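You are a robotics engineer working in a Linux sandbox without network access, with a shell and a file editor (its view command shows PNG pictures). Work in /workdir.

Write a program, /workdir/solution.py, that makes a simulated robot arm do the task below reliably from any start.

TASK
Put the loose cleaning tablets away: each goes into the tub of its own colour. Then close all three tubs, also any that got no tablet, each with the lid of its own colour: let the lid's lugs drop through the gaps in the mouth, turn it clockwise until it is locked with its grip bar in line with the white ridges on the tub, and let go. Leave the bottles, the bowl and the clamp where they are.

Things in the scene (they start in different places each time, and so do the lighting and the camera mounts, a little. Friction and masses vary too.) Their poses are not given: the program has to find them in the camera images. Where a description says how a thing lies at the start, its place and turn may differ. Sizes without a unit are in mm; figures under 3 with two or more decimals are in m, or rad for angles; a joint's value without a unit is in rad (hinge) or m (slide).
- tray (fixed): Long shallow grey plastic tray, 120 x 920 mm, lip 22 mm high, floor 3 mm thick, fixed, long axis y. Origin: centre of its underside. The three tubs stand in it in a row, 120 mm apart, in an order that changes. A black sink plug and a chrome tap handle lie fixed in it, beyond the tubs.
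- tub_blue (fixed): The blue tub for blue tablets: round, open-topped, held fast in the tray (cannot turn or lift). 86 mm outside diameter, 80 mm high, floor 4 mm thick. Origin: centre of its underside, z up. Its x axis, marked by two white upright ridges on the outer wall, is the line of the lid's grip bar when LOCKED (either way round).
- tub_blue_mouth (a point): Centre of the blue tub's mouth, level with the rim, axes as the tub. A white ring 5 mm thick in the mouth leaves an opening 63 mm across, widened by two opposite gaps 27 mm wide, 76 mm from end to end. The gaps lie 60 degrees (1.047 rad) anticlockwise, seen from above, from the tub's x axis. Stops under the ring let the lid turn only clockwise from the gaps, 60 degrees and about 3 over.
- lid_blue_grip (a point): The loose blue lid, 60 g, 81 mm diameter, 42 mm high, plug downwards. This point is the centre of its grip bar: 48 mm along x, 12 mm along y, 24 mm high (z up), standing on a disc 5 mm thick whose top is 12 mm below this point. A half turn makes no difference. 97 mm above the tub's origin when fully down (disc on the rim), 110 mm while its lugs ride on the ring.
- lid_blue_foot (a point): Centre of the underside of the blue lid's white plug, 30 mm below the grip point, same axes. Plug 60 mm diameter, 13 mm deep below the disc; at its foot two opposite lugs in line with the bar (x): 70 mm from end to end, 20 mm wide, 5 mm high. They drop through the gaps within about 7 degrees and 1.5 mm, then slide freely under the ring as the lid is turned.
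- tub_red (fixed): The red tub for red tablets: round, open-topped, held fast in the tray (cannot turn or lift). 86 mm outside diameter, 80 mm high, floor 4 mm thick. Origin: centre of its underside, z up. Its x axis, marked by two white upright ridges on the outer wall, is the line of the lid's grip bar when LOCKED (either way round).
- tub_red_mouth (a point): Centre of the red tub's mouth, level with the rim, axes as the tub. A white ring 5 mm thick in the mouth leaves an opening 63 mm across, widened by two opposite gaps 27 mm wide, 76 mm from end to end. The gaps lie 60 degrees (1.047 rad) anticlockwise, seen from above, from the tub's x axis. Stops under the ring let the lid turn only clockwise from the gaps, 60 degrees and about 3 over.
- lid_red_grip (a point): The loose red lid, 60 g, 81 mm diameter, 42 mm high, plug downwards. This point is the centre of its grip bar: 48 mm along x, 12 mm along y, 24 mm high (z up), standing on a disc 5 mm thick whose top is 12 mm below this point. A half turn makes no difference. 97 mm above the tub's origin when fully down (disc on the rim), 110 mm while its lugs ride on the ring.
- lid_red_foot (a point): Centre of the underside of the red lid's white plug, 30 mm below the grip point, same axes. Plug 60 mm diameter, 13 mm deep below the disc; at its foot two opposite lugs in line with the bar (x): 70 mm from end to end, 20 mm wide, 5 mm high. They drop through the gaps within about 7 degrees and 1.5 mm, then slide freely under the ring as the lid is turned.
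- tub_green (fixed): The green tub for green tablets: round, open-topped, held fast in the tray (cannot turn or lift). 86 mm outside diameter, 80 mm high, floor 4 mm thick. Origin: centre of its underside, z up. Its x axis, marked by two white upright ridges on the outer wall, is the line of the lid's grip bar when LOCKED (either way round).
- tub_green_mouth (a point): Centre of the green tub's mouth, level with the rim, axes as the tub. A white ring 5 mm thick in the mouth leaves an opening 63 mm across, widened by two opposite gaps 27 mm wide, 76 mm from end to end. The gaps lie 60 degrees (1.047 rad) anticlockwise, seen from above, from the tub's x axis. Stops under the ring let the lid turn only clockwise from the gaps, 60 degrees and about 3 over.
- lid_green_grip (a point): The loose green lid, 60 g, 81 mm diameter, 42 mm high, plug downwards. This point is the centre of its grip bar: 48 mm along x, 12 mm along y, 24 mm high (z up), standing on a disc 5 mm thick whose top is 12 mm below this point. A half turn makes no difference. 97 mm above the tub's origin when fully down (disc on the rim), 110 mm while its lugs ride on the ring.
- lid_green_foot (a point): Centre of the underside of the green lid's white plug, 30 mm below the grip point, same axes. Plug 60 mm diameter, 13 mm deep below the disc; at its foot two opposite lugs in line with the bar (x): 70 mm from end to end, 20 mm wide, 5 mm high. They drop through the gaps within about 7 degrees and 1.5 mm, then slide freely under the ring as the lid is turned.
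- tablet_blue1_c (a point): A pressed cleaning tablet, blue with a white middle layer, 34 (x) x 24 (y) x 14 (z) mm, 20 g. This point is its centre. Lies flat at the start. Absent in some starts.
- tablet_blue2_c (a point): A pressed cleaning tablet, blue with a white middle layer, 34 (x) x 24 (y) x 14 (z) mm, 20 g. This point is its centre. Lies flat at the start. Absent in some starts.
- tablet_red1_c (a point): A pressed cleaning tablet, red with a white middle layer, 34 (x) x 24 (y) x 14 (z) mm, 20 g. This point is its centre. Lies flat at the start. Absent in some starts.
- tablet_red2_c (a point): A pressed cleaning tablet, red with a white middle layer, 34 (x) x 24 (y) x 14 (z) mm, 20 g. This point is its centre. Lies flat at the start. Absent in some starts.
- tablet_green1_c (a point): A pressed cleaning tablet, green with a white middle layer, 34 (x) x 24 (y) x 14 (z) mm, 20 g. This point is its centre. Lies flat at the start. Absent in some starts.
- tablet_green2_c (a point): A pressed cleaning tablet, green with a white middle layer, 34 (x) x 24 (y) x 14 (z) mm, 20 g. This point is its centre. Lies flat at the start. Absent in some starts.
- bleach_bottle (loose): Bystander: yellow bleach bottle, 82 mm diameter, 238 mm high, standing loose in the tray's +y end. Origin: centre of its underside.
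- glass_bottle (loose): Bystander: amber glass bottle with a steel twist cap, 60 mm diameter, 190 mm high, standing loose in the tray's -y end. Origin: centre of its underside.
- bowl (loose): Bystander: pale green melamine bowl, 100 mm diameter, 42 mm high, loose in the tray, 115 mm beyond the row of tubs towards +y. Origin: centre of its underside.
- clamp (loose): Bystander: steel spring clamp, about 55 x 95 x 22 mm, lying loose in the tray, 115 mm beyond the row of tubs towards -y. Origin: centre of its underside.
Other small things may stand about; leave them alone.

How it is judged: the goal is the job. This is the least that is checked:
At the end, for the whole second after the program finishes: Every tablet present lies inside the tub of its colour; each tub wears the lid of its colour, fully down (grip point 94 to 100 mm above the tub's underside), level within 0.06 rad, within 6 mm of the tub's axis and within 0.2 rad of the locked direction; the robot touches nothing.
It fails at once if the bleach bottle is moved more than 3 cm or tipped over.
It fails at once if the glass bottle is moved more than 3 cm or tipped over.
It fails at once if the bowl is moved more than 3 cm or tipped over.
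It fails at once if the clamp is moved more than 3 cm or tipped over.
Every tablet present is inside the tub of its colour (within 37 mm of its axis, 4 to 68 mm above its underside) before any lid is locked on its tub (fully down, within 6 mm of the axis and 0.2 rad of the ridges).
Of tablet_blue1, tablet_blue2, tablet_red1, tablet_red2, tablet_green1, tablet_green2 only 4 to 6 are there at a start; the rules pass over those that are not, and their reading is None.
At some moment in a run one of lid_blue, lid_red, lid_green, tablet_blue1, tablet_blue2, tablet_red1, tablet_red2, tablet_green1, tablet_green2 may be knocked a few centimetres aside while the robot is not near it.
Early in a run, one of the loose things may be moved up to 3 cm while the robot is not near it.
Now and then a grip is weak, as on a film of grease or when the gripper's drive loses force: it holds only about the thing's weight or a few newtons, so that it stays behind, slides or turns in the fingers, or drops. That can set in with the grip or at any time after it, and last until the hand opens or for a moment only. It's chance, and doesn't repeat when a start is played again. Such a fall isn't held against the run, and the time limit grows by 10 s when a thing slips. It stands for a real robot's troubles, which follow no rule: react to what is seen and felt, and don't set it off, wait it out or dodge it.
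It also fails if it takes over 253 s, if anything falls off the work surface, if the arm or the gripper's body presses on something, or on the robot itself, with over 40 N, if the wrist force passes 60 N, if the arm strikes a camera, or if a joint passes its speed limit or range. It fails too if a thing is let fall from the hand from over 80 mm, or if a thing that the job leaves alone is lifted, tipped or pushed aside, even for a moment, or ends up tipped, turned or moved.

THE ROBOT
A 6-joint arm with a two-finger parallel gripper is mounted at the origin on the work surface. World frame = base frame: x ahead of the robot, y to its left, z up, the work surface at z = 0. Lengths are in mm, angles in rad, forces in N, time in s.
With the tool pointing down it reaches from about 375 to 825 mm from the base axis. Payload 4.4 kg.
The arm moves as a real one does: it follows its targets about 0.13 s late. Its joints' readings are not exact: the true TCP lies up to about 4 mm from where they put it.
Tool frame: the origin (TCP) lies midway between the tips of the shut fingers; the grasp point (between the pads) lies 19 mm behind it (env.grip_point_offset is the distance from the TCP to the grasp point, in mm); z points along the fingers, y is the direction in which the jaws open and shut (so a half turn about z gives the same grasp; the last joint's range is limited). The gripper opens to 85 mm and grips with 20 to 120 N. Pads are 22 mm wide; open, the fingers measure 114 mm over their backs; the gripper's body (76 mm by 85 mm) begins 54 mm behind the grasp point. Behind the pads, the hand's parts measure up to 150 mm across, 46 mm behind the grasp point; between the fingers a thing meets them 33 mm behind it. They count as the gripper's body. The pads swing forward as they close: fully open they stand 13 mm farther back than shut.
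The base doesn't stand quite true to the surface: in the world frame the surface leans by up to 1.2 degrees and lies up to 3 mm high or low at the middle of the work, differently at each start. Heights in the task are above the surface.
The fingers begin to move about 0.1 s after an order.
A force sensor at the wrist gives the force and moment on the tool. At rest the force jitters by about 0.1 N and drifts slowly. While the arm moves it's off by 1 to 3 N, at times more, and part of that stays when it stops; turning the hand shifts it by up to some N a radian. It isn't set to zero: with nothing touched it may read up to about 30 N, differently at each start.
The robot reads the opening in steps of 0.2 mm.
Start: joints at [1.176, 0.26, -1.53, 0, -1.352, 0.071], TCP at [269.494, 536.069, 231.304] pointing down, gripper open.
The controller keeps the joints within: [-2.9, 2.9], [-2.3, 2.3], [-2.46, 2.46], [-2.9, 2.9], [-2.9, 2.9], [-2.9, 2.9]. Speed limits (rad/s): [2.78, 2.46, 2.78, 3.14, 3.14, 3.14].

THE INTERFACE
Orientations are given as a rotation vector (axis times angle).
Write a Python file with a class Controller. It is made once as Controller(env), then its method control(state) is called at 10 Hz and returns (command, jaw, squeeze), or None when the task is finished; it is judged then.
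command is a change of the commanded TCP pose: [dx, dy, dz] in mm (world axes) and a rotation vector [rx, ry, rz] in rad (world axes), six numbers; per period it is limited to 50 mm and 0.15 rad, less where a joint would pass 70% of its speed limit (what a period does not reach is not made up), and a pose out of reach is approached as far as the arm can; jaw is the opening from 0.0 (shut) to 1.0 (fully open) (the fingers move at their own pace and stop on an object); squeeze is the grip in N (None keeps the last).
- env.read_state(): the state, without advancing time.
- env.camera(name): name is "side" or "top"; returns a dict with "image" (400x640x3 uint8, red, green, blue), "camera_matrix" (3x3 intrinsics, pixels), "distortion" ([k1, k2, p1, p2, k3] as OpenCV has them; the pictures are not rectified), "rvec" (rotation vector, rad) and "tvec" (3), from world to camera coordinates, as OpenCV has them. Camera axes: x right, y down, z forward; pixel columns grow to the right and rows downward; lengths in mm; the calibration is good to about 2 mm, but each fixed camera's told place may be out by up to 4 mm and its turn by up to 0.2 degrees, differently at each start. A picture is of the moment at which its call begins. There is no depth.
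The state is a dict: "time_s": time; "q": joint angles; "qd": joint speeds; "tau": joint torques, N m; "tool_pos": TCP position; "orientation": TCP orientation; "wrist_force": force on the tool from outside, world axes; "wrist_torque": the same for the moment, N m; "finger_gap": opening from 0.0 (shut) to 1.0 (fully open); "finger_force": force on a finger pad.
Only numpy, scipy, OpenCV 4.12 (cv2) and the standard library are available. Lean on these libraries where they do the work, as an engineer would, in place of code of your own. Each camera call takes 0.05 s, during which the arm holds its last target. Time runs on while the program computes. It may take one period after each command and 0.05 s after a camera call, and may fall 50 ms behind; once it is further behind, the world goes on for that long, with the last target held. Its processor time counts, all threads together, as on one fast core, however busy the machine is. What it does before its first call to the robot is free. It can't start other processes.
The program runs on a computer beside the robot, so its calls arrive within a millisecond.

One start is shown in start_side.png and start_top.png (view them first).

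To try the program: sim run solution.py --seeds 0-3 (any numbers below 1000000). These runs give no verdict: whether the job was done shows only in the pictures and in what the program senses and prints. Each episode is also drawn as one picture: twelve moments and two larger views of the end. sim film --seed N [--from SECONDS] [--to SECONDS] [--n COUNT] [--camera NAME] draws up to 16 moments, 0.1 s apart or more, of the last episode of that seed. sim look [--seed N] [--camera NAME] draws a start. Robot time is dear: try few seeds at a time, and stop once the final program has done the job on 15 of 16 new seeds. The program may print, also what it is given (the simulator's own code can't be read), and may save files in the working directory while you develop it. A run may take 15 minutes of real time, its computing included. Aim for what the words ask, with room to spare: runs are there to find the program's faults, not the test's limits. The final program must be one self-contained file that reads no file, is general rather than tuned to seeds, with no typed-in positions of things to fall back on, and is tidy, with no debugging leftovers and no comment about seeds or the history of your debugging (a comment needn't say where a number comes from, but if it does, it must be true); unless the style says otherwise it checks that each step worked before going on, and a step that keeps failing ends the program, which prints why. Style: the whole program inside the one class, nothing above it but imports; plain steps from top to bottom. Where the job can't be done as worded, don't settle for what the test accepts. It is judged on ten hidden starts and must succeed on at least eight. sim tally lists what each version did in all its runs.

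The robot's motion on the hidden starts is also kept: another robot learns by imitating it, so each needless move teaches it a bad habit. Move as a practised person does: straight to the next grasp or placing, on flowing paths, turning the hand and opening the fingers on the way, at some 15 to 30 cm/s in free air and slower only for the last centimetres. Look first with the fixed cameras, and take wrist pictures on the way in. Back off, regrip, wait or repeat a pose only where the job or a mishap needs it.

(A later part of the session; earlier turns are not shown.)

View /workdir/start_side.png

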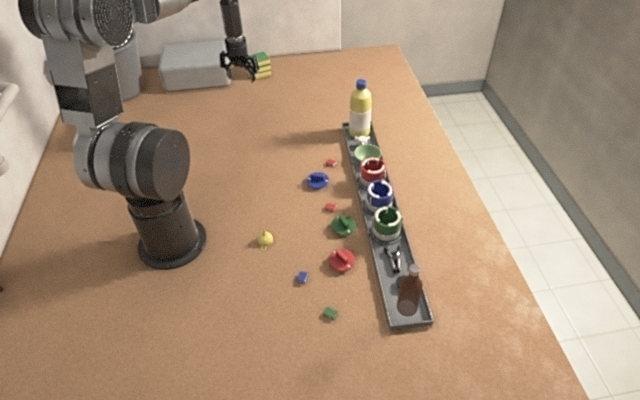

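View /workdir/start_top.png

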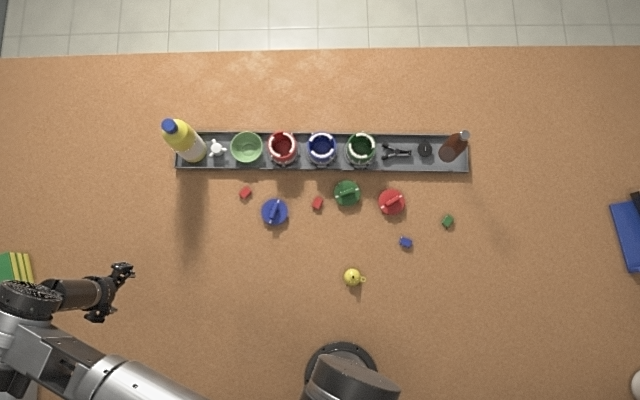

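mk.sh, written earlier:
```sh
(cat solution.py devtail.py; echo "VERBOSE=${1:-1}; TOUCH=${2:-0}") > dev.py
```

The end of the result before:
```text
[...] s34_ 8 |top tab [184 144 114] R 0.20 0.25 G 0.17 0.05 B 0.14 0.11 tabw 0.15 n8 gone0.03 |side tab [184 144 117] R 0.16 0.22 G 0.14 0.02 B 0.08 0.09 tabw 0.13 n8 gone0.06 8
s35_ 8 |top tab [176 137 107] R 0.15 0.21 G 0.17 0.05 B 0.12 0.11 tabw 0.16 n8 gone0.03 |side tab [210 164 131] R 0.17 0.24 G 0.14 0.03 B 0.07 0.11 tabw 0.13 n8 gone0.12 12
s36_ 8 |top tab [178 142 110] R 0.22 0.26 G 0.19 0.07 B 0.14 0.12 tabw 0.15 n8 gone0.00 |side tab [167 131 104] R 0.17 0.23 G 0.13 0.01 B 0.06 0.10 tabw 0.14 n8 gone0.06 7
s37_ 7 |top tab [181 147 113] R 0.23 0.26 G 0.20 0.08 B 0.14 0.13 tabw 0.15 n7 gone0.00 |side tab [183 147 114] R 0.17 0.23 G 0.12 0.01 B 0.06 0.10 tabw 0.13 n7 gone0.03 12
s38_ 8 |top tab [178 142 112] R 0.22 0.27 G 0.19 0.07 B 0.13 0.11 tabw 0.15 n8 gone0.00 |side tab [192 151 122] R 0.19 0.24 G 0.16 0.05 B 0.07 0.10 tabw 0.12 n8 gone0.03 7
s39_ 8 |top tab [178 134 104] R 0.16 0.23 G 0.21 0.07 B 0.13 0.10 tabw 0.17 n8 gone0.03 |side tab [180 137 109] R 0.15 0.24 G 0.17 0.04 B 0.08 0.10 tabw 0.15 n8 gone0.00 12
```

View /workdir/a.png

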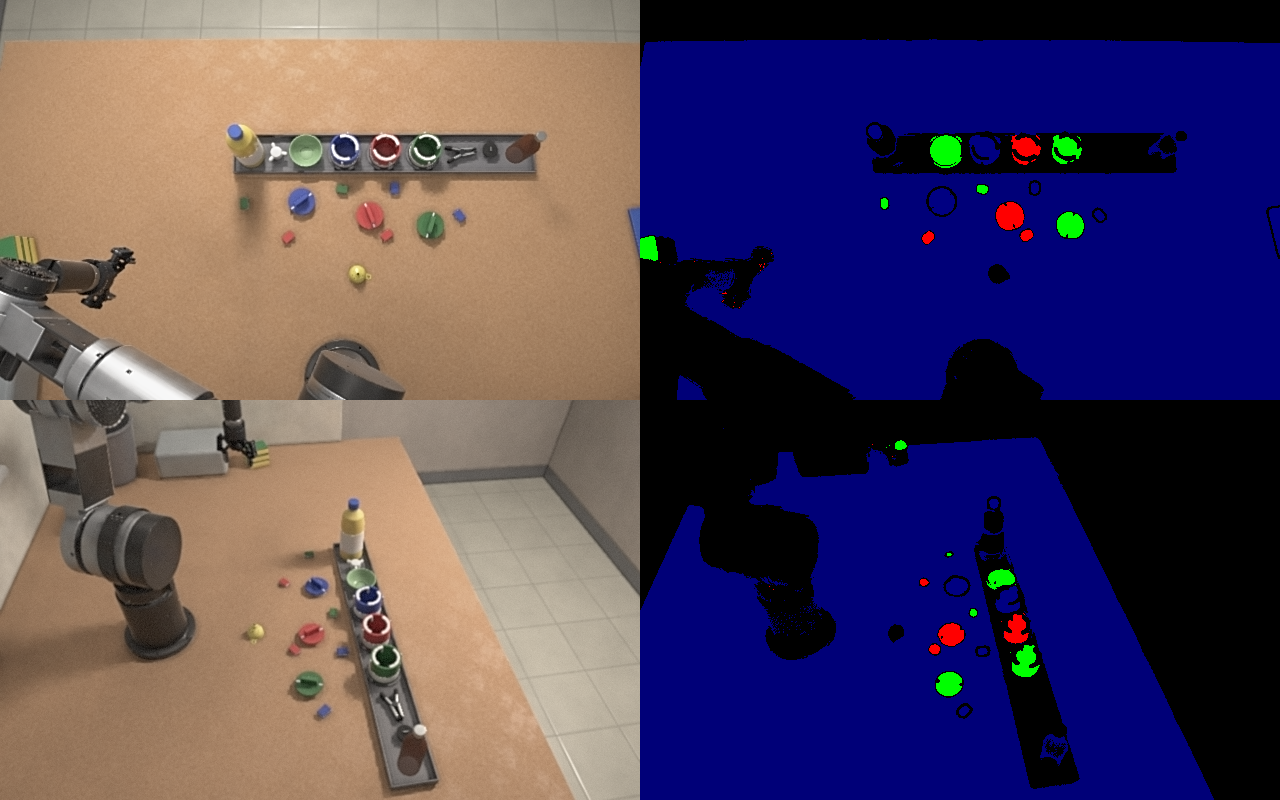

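```bash
cd /workdir && cat -n solution.py | sed -n 1,520p
```

```bash
cd /workdir && cat -n solution.py | sed -n 521,800p
```

```bash
cd /workdir && cat -n solution.py | sed -n 801,1200p; cat v3.py v.py mk.sh devtail.py ed.py; sim tally
```

```text
     1	from collections import Counter
     2	from itertools import product
     3	from types import SimpleNamespace as Record
     4	
     5	import cv2
     6	import numpy as np
     7	from scipy.optimize import least_squares
     8	from scipy.spatial.transform import Rotation
     9	
    10	
    11	class Controller:
    12	    """Puts the tablets into their tubs, then locks the three lids.
    13	
    14	    All places are in the table frame (mm, table top at z = 0), which the first pictures fix.
    15	    A pose is (x, y, z, yaw): of the underside for a loose thing, and of the mouth, with yaw
    16	    along the gaps, for a tub. The steps are generators that yield one command per period.
    17	    """
    18	
    19	    COLOURS = ("blue", "red", "green")
    20	    RIM = 83.0                  # height of the tubs' rims
    21	    PLUG = 13.0                 # depth of a lid's plug
    22	    DISC = 18.0                 # top of a lid's disc above its foot
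    23	    MARK = 33.0                 # radius of the two white marks on a lid's disc
    24	    LOCK_TURN = np.pi / 3
    25	    TIP_HEIGHT = {"tablet": 5.0, "lid": 23.0}   # fingertips above the underside of a gripped thing
    26	    SQUEEZE = {"tablet": 25.0, "lid": 30.0}
    27	    FULL_JAW = 85.0
    28	    SENSOR = 184.0              # force sensor behind the TCP
    29	    PERIOD = 0.1
    30	    TRIES = 5
    31	    CELL = 2.0                  # cell size of the maps seen from above
    32	    MAP = (200.0, 860.0, -620.0, 620.0)
    33	    UP = np.array([0.0, 0.0, 1.0])
    34	    DOWN = Rotation.from_rotvec([np.pi, 0, 0])
    35	
    36	    class Failure(Exception):
    37	        """A step that cannot be done; the text says why."""
    38	
    39	    def __init__(self, env):
    40	        cv2.setNumThreads(1)
    41	        self.env = env
    42	        x0, x1, y0, y1 = self.MAP
    43	        self.X, self.Y = np.mgrid[x0:x1:self.CELL, y0:y1:self.CELL]
    44	        self.cameras = {}
    45	        self.things = []            # loose lids and tablets whose place is known
    46	        self.to_do = Counter()      # how many of each (kind, colour) are still to be put away
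    47	        self.locked = []
    48	        self.lost_at_tub = None     # (kind, colour) of a tablet that slipped at the edge of its tub
    49	        self.touched = False        # a guarded descent has met something
    50	        self.table_felt = False
    51	        self.jaw, self.squeeze, self.speed = self.FULL_JAW, self.SQUEEZE["tablet"], 0.0
    52	        # Kalman filter for the TCP's reading error: an offset and two slopes for each axis,
    53	        # and a radial and a tangential part that turn with the arm.
    54	        self.error_fit = np.zeros(11)
    55	        self.error_doubt = np.diag([2.5, 0.004, 0.004] * 2 + [2.5, 0.005, 0.003] + [3.0, 1.5]) ** 2
    56	        self.steps = self.job()
    57	
    58	    def control(self, state):
    59	        self.state = state
    60	        try:
    61	            return next(self.steps, None)
    62	        except self.Failure as why:
    63	            self.say(f"stopped: {why}")
    64	            return None
    65	
    66	    # ------------------------------------------------------------------ the job
    67	
    68	    def job(self):
    69	        self.survey()
    70	        for kind, put_away in (("tablet", self.stow_tablet), ("lid", self.close_tub)):
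    71	            misses = Counter()
    72	            while (yield from self.find_all(kind)):
    73	                thing = self.choose_next(kind)
    74	                name = f"the {thing.colour} {kind}"
    75	                trouble = (yield from self.pick_up(thing)) or (yield from put_away(thing))
    76	                if trouble:
    77	                    self.say(f"{name} {trouble}")
    78	                    misses[name] += 1
    79	                    if misses[name] >= self.TRIES:
    80	                        raise self.Failure(f"{name} was tried {self.TRIES} times and last {trouble}")
    81	                else:
    82	                    self.to_do[kind, thing.colour] -= 1
    83	        yield from self.travel([self.pos + 45 * self.UP])
    84	        yield from self.wait(2)
    85	        self.say("done: the tablets are put away and the three lids are locked")
    86	
    87	    def say(self, text):
    88	        print(f"{self.state['time_s']:.1f} s: {text}")
    89	
    90	    def find_all(self, kind):
    91	        """Make sure that every remaining thing of a kind is in sight; say whether any remains."""
    92	        def missing():
    93	            known = Counter((t.kind, t.colour) for t in self.things)
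    94	            return [colour for (k, colour) in self.to_do - known if k == kind]
    95	
    96	        for swing in (0.6, -1.2):
    97	            if missing():
    98	                yield from self.look_with_arm_aside(swing)
    99	        for colour in missing():
   100	            if (kind, colour) != self.lost_at_tub:
   101	                raise self.Failure(f"the {colour} {kind} is not to be seen lying on the table")
   102	            self.say(f"the {colour} {kind} is not on the table; it is taken to have fallen into its tub")
   103	            self.to_do[kind, colour] -= 1
   104	        self.lost_at_tub = None
   105	        return any(t.kind == kind for t in self.things)
   106	
   107	    def choose_next(self, kind):
   108	        """The nearest thing, with hemmed-in ones left until their neighbours are gone."""
   109	        return min((t for t in self.things if t.kind == kind),
   110	                   key=lambda t: np.linalg.norm(t.pose[:2] - self.pos[:2]) + 500 * (self.plan_grasp(t).room < 5))
   111	
   112	    def pick_up(self, thing):
   113	        """Grip a thing. Like the steps below, this returns what went wrong, or None."""
   114	        grasp = self.plan_grasp(thing)
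   115	        cruise = self.cruise_height()
   116	        way = [[*grasp.place[:2], cruise], grasp.place]
   117	        if self.pos[2] < cruise - 20:
   118	            way.insert(0, [*self.pos[:2], cruise])
   119	        yield from self.travel(way, grasp.yaw, grasp.opening, until=lambda: (
   120	            np.linalg.norm(self.pos[:2] - grasp.place[:2]) < 10 and self.pos[2] < grasp.place[2] + 70))
   121	
   122	        view = self.picture("side")
   123	        if self.has_gone(view, thing):
   124	            self.update_things(view)
   125	            yield from self.wait(1)
   126	            return "had been moved"
   127	        self.locate_hand(view)
   128	
   129	        creep = 0 if grasp.room >= 4 else 20
   130	        yield from self.travel([grasp.place + creep * self.UP], grasp.yaw, end_speed=12, until=self.guard(8))
   131	        yield from self.creep_down(grasp.place, speed=7)
   132	        self.things = [t for t in self.things if t is not thing]
   133	        if self.pos[2] > grasp.place[2] + 8:
   134	            yield from self.rise_and_look()
   135	            return "could not be reached"
   136	        if thing.kind == "tablet" and thing.pose[2] == 0 and (not self.table_felt or self.height_doubt() > 1.9):
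   137	            yield from self.touch_table(grasp.place)
   138	        yield from self.grip(thing.kind)
   139	        if not self.holding():
   140	            yield from self.rise_and_look()
   141	            return "was missed"
   142	        self.hang = thing.pose[:3] - self.tcp()
   143	        return None
   144	
   145	    def touch_table(self, place):
   146	        """Find the table's height with the open fingertips, which the cameras do not give well enough."""
   147	        met = yield from self.creep_down(place - 19 * self.UP, speed=4.5, limit=4)
   148	        if met:
   149	            tips = self.tcp()[2] + self.pad_pivot()[1] - 44.3
   150	            self.learn_error(self.UP, -tips, 0.4)
   151	            self.table_felt = True
   152	        yield from self.travel([place], end_speed=20)
   153	        yield from self.wait(1)
   154	
   155	    def stow_tablet(self, tablet):
   156	        mouth = self.tubs[tablet.colour]
   157	        wide = self.gap() > 29
   158	        yaw = self.nearest_yaw(mouth[3] + np.pi / 2, mouth) if wide else self.yaw
   159	        way = self.way_to_tub(mouth, radius=25, height=self.RIM + 24)
   160	        yield from self.travel(way + [mouth[:3] + 28 * self.UP, mouth[:3] + 4 * self.UP], yaw, end_speed=28,
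   161	                               until=lambda: not self.holding())
   162	        if self.holding():
   163	            yield from self.creep_down(mouth[:3] - (11 if wide else 18) * self.UP, speed=28)
   164	        off_axis = np.linalg.norm(self.tcp()[:2] - mouth[:2])
   165	        if not self.holding() and off_axis > 6:
   166	            if off_axis < 45:
   167	                self.lost_at_tub = tablet.kind, tablet.colour
   168	            yield from self.rise_and_look(tablet)
   169	            return "slipped out of the fingers"
   170	        if self.holding() and self.tcp()[2] > self.RIM - 3:
   171	            yield from self.put_back(tablet)
   172	            return "caught on the tub's mouth"
   173	        yield from self.let_go(4)
   174	        return None
   175	
   176	    def close_tub(self, lid):
   177	        mouth = self.tubs[lid.colour]
   178	        yaw = self.nearest_yaw(mouth[3], mouth, then=-self.LOCK_TURN)
   179	        self.hang[:2] = 0
   180	        # The joints stick when they reverse. The descent therefore starts a little too far out and
   181	        # short of the tub, so that the last corrections go the way the joints already move.
   182	        bearing = np.arctan2(mouth[1], mouth[0])
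   183	        swing = np.sign(bearing - np.arctan2(self.pos[1], self.pos[0]))
   184	        lead = 2.5 * self.heading(bearing) - 2.5 * swing * self.heading(bearing + np.pi / 2)
   185	        above = mouth[:3] + lead - self.hang
   186	        way = self.way_to_tub(mouth, radius=50, height=above[2] + 22)
   187	        yield from self.travel(way + [above + 40 * self.UP, above + 12 * self.UP], yaw, end_speed=10, until=lambda: (
   188	            not self.holding() or np.linalg.norm(self.pos - above) < 27))
   189	
   190	        nudge = np.zeros(3)
   191	        for _ in range(self.TRIES):
   192	            if not self.holding() and not (yield from self.regrip_on_tub(lid, mouth)):
   193	                yield from self.rise_and_look(lid)
   194	                return "slipped out of the fingers"
   195	            if -3 < (self.tcp() + self.hang)[2] - self.RIM < 12:
   196	                yield from self.lift_lid(mouth, lead)
   197	            if (self.tcp() + self.hang)[2] > self.RIM:
   198	                self.locate_held_lid(lid, doubt=(2, 2, 1))
   199	            push = yield from self.lower_lid(mouth[:3] + nudge)
   200	            if not self.holding():
   201	                continue
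   202	            on_ring = push[2] > 3 and abs((self.tcp() + self.hang)[2] - self.RIM) < 6
   203	            if on_ring:
   204	                self.hang[2] = self.RIM - self.tcp()[2]
   205	            self.locate_held_lid(lid, doubt=(2, 2, 1) if on_ring else (1, 1, 6))
   206	            foot = self.tcp() + self.hang
   207	            if foot[2] > self.RIM - self.PLUG + 3.5:
   208	                if push[2] > 3:
   209	                    self.say(f"the {lid.colour} lid caught on the ring")
   210	                    nudge += self.way_off_ring(push, foot - mouth[:3] - nudge)
   211	                    yield from self.lift_lid(mouth, lead)
   212	            elif self.tcp()[2] > self.RIM + self.DISC - 2:
   213	                # Only fingertips lower than a disc riding on the ring prove that the lugs are through.
   214	                self.say(f"the {lid.colour} lid has slid in the fingers")
   215	                yield from self.regrip_on_tub(lid, mouth)
   216	            elif (yield from self.lock_lid(lid, mouth)):
   217	                self.locked.append(lid.colour)
   218	                yield from self.let_go(14)
   219	                return None
   220	        yield from self.put_back(lid)
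   221	        return "did not go into its tub"
   222	
   223	    def lower_lid(self, mouth):
   224	        """Lower the lid in one steady move, slowest where it may meet the ring or the rim. Returns the wrench felt."""
   225	        depth = self.PLUG - 1   # the lugs are clear of the ring, and the disc does not yet rub on the rim
   226	        goal = mouth - self.hang
   227	        start = self.pos - goal
   228	        height, rest, give = start[2], self.wrench(), np.zeros(3)
   229	        if height < -4:
   230	            goal[:2], start[:2] = self.pos[:2], 0
   231	        for _ in range(80):
   232	            through = self.tcp()[2] - goal[2] < -2
   233	            speed = min(16, 5 + 3 * (height + depth)) if through else 6 + 1.2 * max(height, 0)
   234	            height = max(height - speed * self.PERIOD, -depth)
   235	            share = np.clip((height - 2) / max(start[2] - 2, 1), 0, 1)
   236	            yield self.order([*(goal + share * start + give)[:2], goal[2] + height], self.yaw)
   237	            if height > 8:
   238	                rest = self.wrench()
   239	            push = self.wrench() - rest
   240	            give += 0.03 * (push[:3] - np.clip(push[:3], -3, 3))
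   241	            if push[2] > min(4.5 + 0.6 * np.linalg.norm(push[:2]), 15) or not self.holding():
   242	                self.pos[2] = self.tcp()[2] + 0.3
   243	                break
   244	            if self.tcp()[2] - goal[2] < 1.2 - depth:
   245	                break
   246	        yield from self.wait(1)
   247	        return self.wrench() - rest
   248	
   249	    def lift_lid(self, mouth, lead):
   250	        """Back up to where a new descent can start."""
   251	        above = mouth[:3] + lead + 20 * self.UP - self.hang
   252	        yield from self.travel([[*self.pos[:2], above[2] - 6], above], end_speed=25)
   253	
   254	    def way_off_ring(self, push, offset):
   255	        """A step away from the side on which the lid rests, unless its seen offset explains the miss."""
   256	        moment = 1000 * push[3:] + np.cross((self.SENSOR - self.hang[2]) * self.UP, push[:3])
   257	        away = np.array([moment[1], -moment[0], 0.0])
   258	        away /= np.linalg.norm(away) + 1e-6
   259	        return away * np.clip(2.2 + away @ offset, 0.4, 1.5)
   260	
   261	    def lock_lid(self, lid, mouth):
   262	        """Turn the seated lid to the ridges and check it. If it is not locked, turn it back."""
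   263	        start = self.yaw
   264	        yield from self.turn_lid(start - self.LOCK_TURN)
   265	        down = mouth[:3] - self.PLUG * self.UP
   266	        foot = self.sight_lid(lid.colour, down, self.yaw, (1, 1, 10))
   267	        turned = abs(self.hand_yaw() - (start - self.LOCK_TURN)) < 0.08
   268	        if turned and 7 < self.gap() < 14 and (foot is None or foot[2] < down[2] + 5):
   269	            return True
   270	        self.say(f"the {lid.colour} lid did not lock")
   271	        yield from self.turn_lid(start)
   272	        return False
   273	
   274	    def turn_lid(self, yaw):
   275	        """Turn about the lid's axis, giving way to the forces from the tub."""
   276	        start, rest = self.yaw, self.wrench()
   277	        reach = self.hang @ self.heading(start)
   278	        axis = self.pos + reach * self.heading(start)
   279	        shares = (1 - np.cos(np.linspace(0, np.pi, 14)[1:])) / 2
   280	        for share in [*shares, 1.0]:
   281	            now = start + share * (yaw - start)
   282	            yield self.order(axis - reach * self.heading(now), now)
   283	            push = self.wrench() - rest
   284	            axis += 0.025 * (push[:3] - np.clip(push[:3], -3, 3))
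   285	            if push[5] * np.sign(start - yaw) > 1.2:
   286	                yield self.order(self.pos, self.hand_yaw())
   287	                return
   288	
   289	    # ------------------------------------------------------------------ mishaps
   290	
   291	    def regrip_on_tub(self, lid, mouth):
   292	        """Take hold again of a lid that has slipped onto its tub; say whether that worked."""
   293	        if np.linalg.norm(self.pos[:2] - mouth[:2]) > 25:
   294	            return False
   295	        self.jaw = 36.0
   296	        yield from self.wait(5)
   297	        foot = self.sight_lid(lid.colour, mouth[:3] - 3 * self.UP, self.yaw, (3, 3, 6))
   298	        if foot is None:
   299	            return False
   300	        place = foot + self.TIP_HEIGHT["lid"] * self.UP
   301	        yield from self.travel([[*place[:2], min(self.pos[2], place[2] + 8)]], until=self.guard(8))
   302	        yield from self.creep_down(place, speed=7)
   303	        yield from self.grip("lid")
   304	        self.hang = foot - self.tcp()
   305	        return self.holding()
   306	
   307	    def put_back(self, thing):
   308	        """Set the held thing down where it was taken, so that it can be gripped afresh."""
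   309	        place = thing.pose[:3] - self.hang[2] * self.UP
   310	        cruise = self.RIM + 40 - self.hang[2]
   311	        yield from self.travel([[*self.pos[:2], cruise], [*place[:2], cruise], place + 18 * self.UP],
   312	                               self.nearest_yaw(thing.pose[3], place), end_speed=10)
   313	        yield from self.creep_down(place, speed=7)
   314	        self.jaw = self.gap() + 14
   315	        yield from self.wait(3)
   316	        yield from self.rise_and_look()
   317	
   318	    def rise_and_look(self, lost=None):
   319	        """Lift the empty hand out of the line of sight and look for what it left or lost."""
   320	        high = self.tcp()[2] > 75
   321	        if lost and not high:
   322	            self.things.append(lost)
   323	        self.speed = 0.0
   324	        yield from self.travel([[*self.pos[:2], max(self.pos[2], self.cruise_height())]], jaw=40.0)
   325	        yield from self.wait(2)
   326	        # What has fallen far may lie on its side, which misleads the side camera.
   327	        for name in ("top",) if lost and high and lost.kind == "tablet" else ("side", "top"):
   328	            self.update_things(self.picture(name))
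   329	
   330	    def look_with_arm_aside(self, swing):
   331	        bearing = np.clip(np.arctan2(self.pos[1], self.pos[0]) + swing, -1.1, 1.2)
   332	        aside = 460 * self.heading(bearing) + 150 * self.UP
   333	        yield from self.travel([[*self.pos[:2], max(self.pos[2], 150)], aside], self.nearest_yaw(self.yaw, aside))
   334	        yield from self.wait(2)
   335	        self.look()
   336	
   337	    # ------------------------------------------------------------------ planning
   338	
   339	    def cruise_height(self):
   340	        return self.RIM + (58 if self.locked else 32)
   341	
   342	    def nearest_yaw(self, yaw, place, then=0.0):
   343	        """The nearest half-turn twin of a yaw that keeps the last joint in range, also after a further turn."""
   344	        options = yaw + np.pi * np.arange(-3, 4)
   345	        twist = options - np.arctan2(place[1], place[0])
   346	        options = options[(np.abs(twist) < 2.5) & (np.abs(twist + then) < 2.5)]
   347	        return options[np.argmin(np.abs(options - self.yaw))]
   348	
   349	    def obstacles(self, but=None):
   350	        """Points (x, y, height) that cover whatever the hand has to keep clear of."""
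   351	        x, y = np.mgrid[-48:49:3.0, -48:49:3.0].reshape(2, -1)
   352	        r = np.hypot(x, y)
   353	        bar = (np.abs(x) <= 24) & (np.abs(y) <= 6)
   354	        shapes = {"tablet": 14.0 * ((np.abs(x) <= 18) & (np.abs(y) <= 12)),
   355	                  "lid": np.where(bar, 42.0, self.DISC * (r <= 41)),
   356	                  "tub": self.RIM * (r <= 46)}
   357	        placed = [(t.pose, shapes[t.kind]) for t in self.things if t is not but]
   358	        for colour, mouth in self.tubs.items():
   359	            placed.append((mouth * [1, 1, 0, 1], shapes["tub"]))
   360	            if colour in self.locked:
   361	                placed.append((mouth - [0, 0, self.PLUG, self.LOCK_TURN], shapes["lid"]))
   362	        points = [self.place_points(pose, np.column_stack([x, y, h])[h > 0]) for pose, h in placed]
   363	        return np.vstack(points + [self.scenery])
   364	
   365	    def plan_grasp(self, thing):
   366	        """The hand pose and opening with the most room round the fingers and the least turning."""
   367	        height = thing.pose[2] + self.TIP_HEIGHT[thing.kind]
   368	        points = self.obstacles(but=thing)
   369	        points = points[np.linalg.norm(points[:, :2] - thing.pose[:2], axis=1) < 105]
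   370	        if thing.kind == "lid":
   371	            sides = [(0.0, 12, 0.0)]
   372	        else:
   373	            sides = [(0.0, 24, 0.0), (np.pi / 2, 34, 4.0), (0.35, 33, 5.0), (-0.35, 33, 5.0)]
   374	        best = None
   375	        for (turn, width, penalty), margin, shift in product(sides, (12, 7), (0, -6, 6)):
   376	            yaw = self.nearest_yaw(thing.pose[3] + turn, thing.pose)
   377	            place = np.array([*thing.pose[:2], height]) + shift * self.heading(yaw)
   378	            x = np.abs((points - place) @ self.heading(yaw))
   379	            y = np.abs((points - place) @ self.heading(yaw + np.pi / 2))
   380	            half = width / 2 + margin
   381	            room = margin
   382	            # The hand as boxes: lower end above the fingertips, half width, half span.
   383	            for above, half_x, half_y in ((0, 11, half + 10), (20, 14, half + 15), (45, 20, half + 33),
   384	                                          (73, 38, 43), (85, 15, 68)):
   385	                high = points[:, 2] > height + above - 3
   386	                room = np.maximum(x - half_x, y - half_y)[high].min(initial=room)
   387	            score = min(room, 9) - penalty - 0.35 * abs(shift) - 0.5 * abs(yaw - self.yaw)
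   388	            if best is None or score > best.score:
   389	                best = Record(place=place, yaw=yaw, opening=2 * half, room=room, score=score)
   390	            if best.room >= 9:
   391	                break
   392	        return best
   393	
   394	    def way_to_tub(self, mouth, radius, height):
   395	        """Up, over what is in the way, and in from the front, so as to pass over no other tub."""
   396	        start = self.pos[:2] - mouth[:2]
   397	        slope = np.clip((start @ self.along) / (start @ self.front), -0.7, 0.7)
   398	        gate = mouth[:2] + min(radius + 50, 0.9 * start @ self.front) * (self.front + slope * self.along)
   399	        points = self.obstacles()
   400	        line = np.linspace(self.pos[:2], gate, 20)[:-2]
   401	        near = np.linalg.norm(points[:, None, :2] - line, axis=2).min(1) < radius
   402	        lift = min(points[near, 2].max(initial=42) + 26 - self.hang[2], height + 20)
   403	        if start @ self.front < radius + 85:
   404	            lift = max(lift, height)
   405	        return [[*self.pos[:2], lift], [*gate, max(height, lift)]]
   406	
   407	    # ------------------------------------------------------------------ moving
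   408	
   409	    def order(self, pos, yaw):
   410	        """The command that takes the target to a place and yaw, the hand square to the table."""
   411	        self.pos, self.yaw = np.array(pos, float), yaw
   412	        place = self.lean.apply(self.pos - self.reading_error(self.pos)) + self.origin
   413	        turn = self.lean * Rotation.from_rotvec(yaw * self.UP) * self.DOWN
   414	        command = np.concatenate([place - self.sent[0], (turn * self.sent[1].inv()).as_rotvec()])
   415	        self.sent = place, turn
   416	        return command, float(np.clip(self.jaw / self.FULL_JAW, 0, 1)), self.squeeze
   417	
   418	    def wait(self, ticks):
   419	        self.speed = 0.0
   420	        for _ in range(ticks):
   421	            yield self.order(self.pos, self.yaw)
   422	
   423	    def travel(self, points, yaw=None, jaw=None, end_speed=10.0, until=lambda: False):
   424	        """One flowing move past the points, with the hand turned and the fingers set on the way."""
   425	        points = np.array([self.pos, *points], float)
   426	        curve, t = [points[:1]], np.linspace(0, 1, 24)[:, None]
   427	        for before, corner, after in zip(points, points[1:], points[2:]):
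   428	            back, on = (leg * min(0.5, 70 / (np.linalg.norm(leg) + 1e-6)) for leg in (before - corner, after - corner))
   429	            curve.append(corner + back * (1 - t) ** 2 + on * t ** 2)
   430	        curve = np.vstack(curve + [points[-1:]])
   431	        run = np.r_[0, np.cumsum(np.linalg.norm(np.diff(curve, axis=0), axis=1) + 1e-6)]
   432	        s, ds = np.linspace(0, run[-1], int(run[-1] / 2.5) + 4, retstep=True)
   433	        curve = np.column_stack([np.interp(s, run, c) for c in curve.T])
   434	        share = np.clip((s - min(25, 0.2 * s[-1])) / (s[-1] - min(85, 0.4 * s[-1])), 0, 1)
   435	        yaws = self.yaw + (0.0 if yaw is None else yaw - self.yaw) * share ** 2 * (3 - 2 * share)
   436	
   437	        bend = np.linalg.norm(np.gradient(np.gradient(curve, ds, axis=0), ds, axis=0), axis=1)
   438	        speed = np.min([np.full_like(s, 270), np.sqrt(700 / (bend + 1e-6)),
   439	                        1.35 / (np.abs(np.gradient(yaws, ds)) + 1e-6),
   440	                        max(self.speed, 25) + 5 * s, end_speed + 3.5 * (s[-1] - s)], axis=0)
   441	        speed = np.sqrt(np.min(speed ** 2 + 2 * 450 * np.abs(s[:, None] - s), axis=1))
   442	        times = np.r_[0, np.cumsum(2 * ds / (speed[1:] + speed[:-1]))]
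   443	
   444	        for now in np.linspace(0, times[-1], int(times[-1] / self.PERIOD) + 2)[1:]:
   445	            # Inside a tub's mouth the fingers have no room to open.
   446	            if jaw is not None and (self.tcp()[2] > self.RIM + 5 or self.ahead_of_row(self.pos) > 60):
   447	                self.jaw = jaw
   448	            self.speed = np.interp(now, times, speed)
   449	            yield self.order([np.interp(now, times, c) for c in curve.T], np.interp(now, times, yaws))
   450	            if until():
   451	                return
   452	
   453	    def guard(self, limit):
   454	        """A test for contact from now on. On contact the target is pulled back to the hand."""
   455	        rest = self.wrench()
   456	        self.touched = False
   457	
   458	        def test():
   459	            if np.linalg.norm((self.wrench() - rest)[:3]) > limit:
   460	                self.pos[2] = self.tcp()[2] + 2
   461	                self.touched = True
   462	            return self.touched
   463	        return test
   464	
   465	    def creep_down(self, place, speed, limit=6):
   466	        """Finish a descent slowly. Stops on contact and says whether there was one."""
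   467	        if not self.touched:
   468	            contact = self.guard(limit)
   469	            while self.pos[2] > place[2] + 0.01 and not contact():
   470	                yield self.order([*place[:2], max(place[2], self.pos[2] - speed * self.PERIOD)], self.yaw)
   471	        met, self.touched = self.touched, False
   472	        yield from self.wait(1)
   473	        return met
   474	
   475	    def grip(self, kind):
   476	        self.jaw, self.squeeze = 0.0, self.SQUEEZE[kind]
   477	        yield from self.wait(2)
   478	        for _ in range(15):
   479	            before = self.gap()
   480	            yield from self.wait(1)
   481	            if before - self.gap() < 0.5 or self.state["finger_force"] > 0.7 * self.squeeze:
   482	                break
   483	
   484	    def let_go(self, slack):
   485	        """Open the fingers a little, and look at the table while they move."""
   486	        self.jaw = self.gap() + slack
   487	        yield from self.wait(1)
   488	        self.look()
   489	        yield from self.wait(1)
   490	
   491	    # ------------------------------------------------------------------ feeling
   492	
   493	    def reading(self):
   494	        return self.lean.inv().apply(self.state["tool_pos"] - self.origin)
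   495	
   496	    def error_rows(self, place):
   497	        bearing = np.arctan2(place[1], place[0])
   498	        return np.column_stack([np.kron(np.eye(3), [1, *(place[:2] - self.middle)]),
   499	                                self.heading(bearing), self.heading(bearing + np.pi / 2)])
   500	
   501	    def reading_error(self, place):
   502	        return self.error_rows(place) @ self.error_fit
   503	
   504	    def height_doubt(self):
   505	        row = self.error_rows(self.pos)[2]
   506	        return np.sqrt(row @ self.error_doubt @ row)
   507	
   508	    def tcp(self):
   509	        place = self.reading()
   510	        return place + self.reading_error(place)
   511	
   512	    def hand_turn(self):
   513	        return self.lean.inv() * Rotation.from_rotvec(self.state["orientation"])
   514	
   515	    def hand_yaw(self):
   516	        x_axis = self.hand_turn().apply([1, 0, 0])
   517	        return self.yaw + np.arctan2(x_axis @ self.heading(self.yaw + np.pi / 2), x_axis @ self.heading(self.yaw))
   518	
   519	    def wrench(self):
   520	        return np.concatenate([self.state["wrist_force"], self.state["wrist_torque"]])
```

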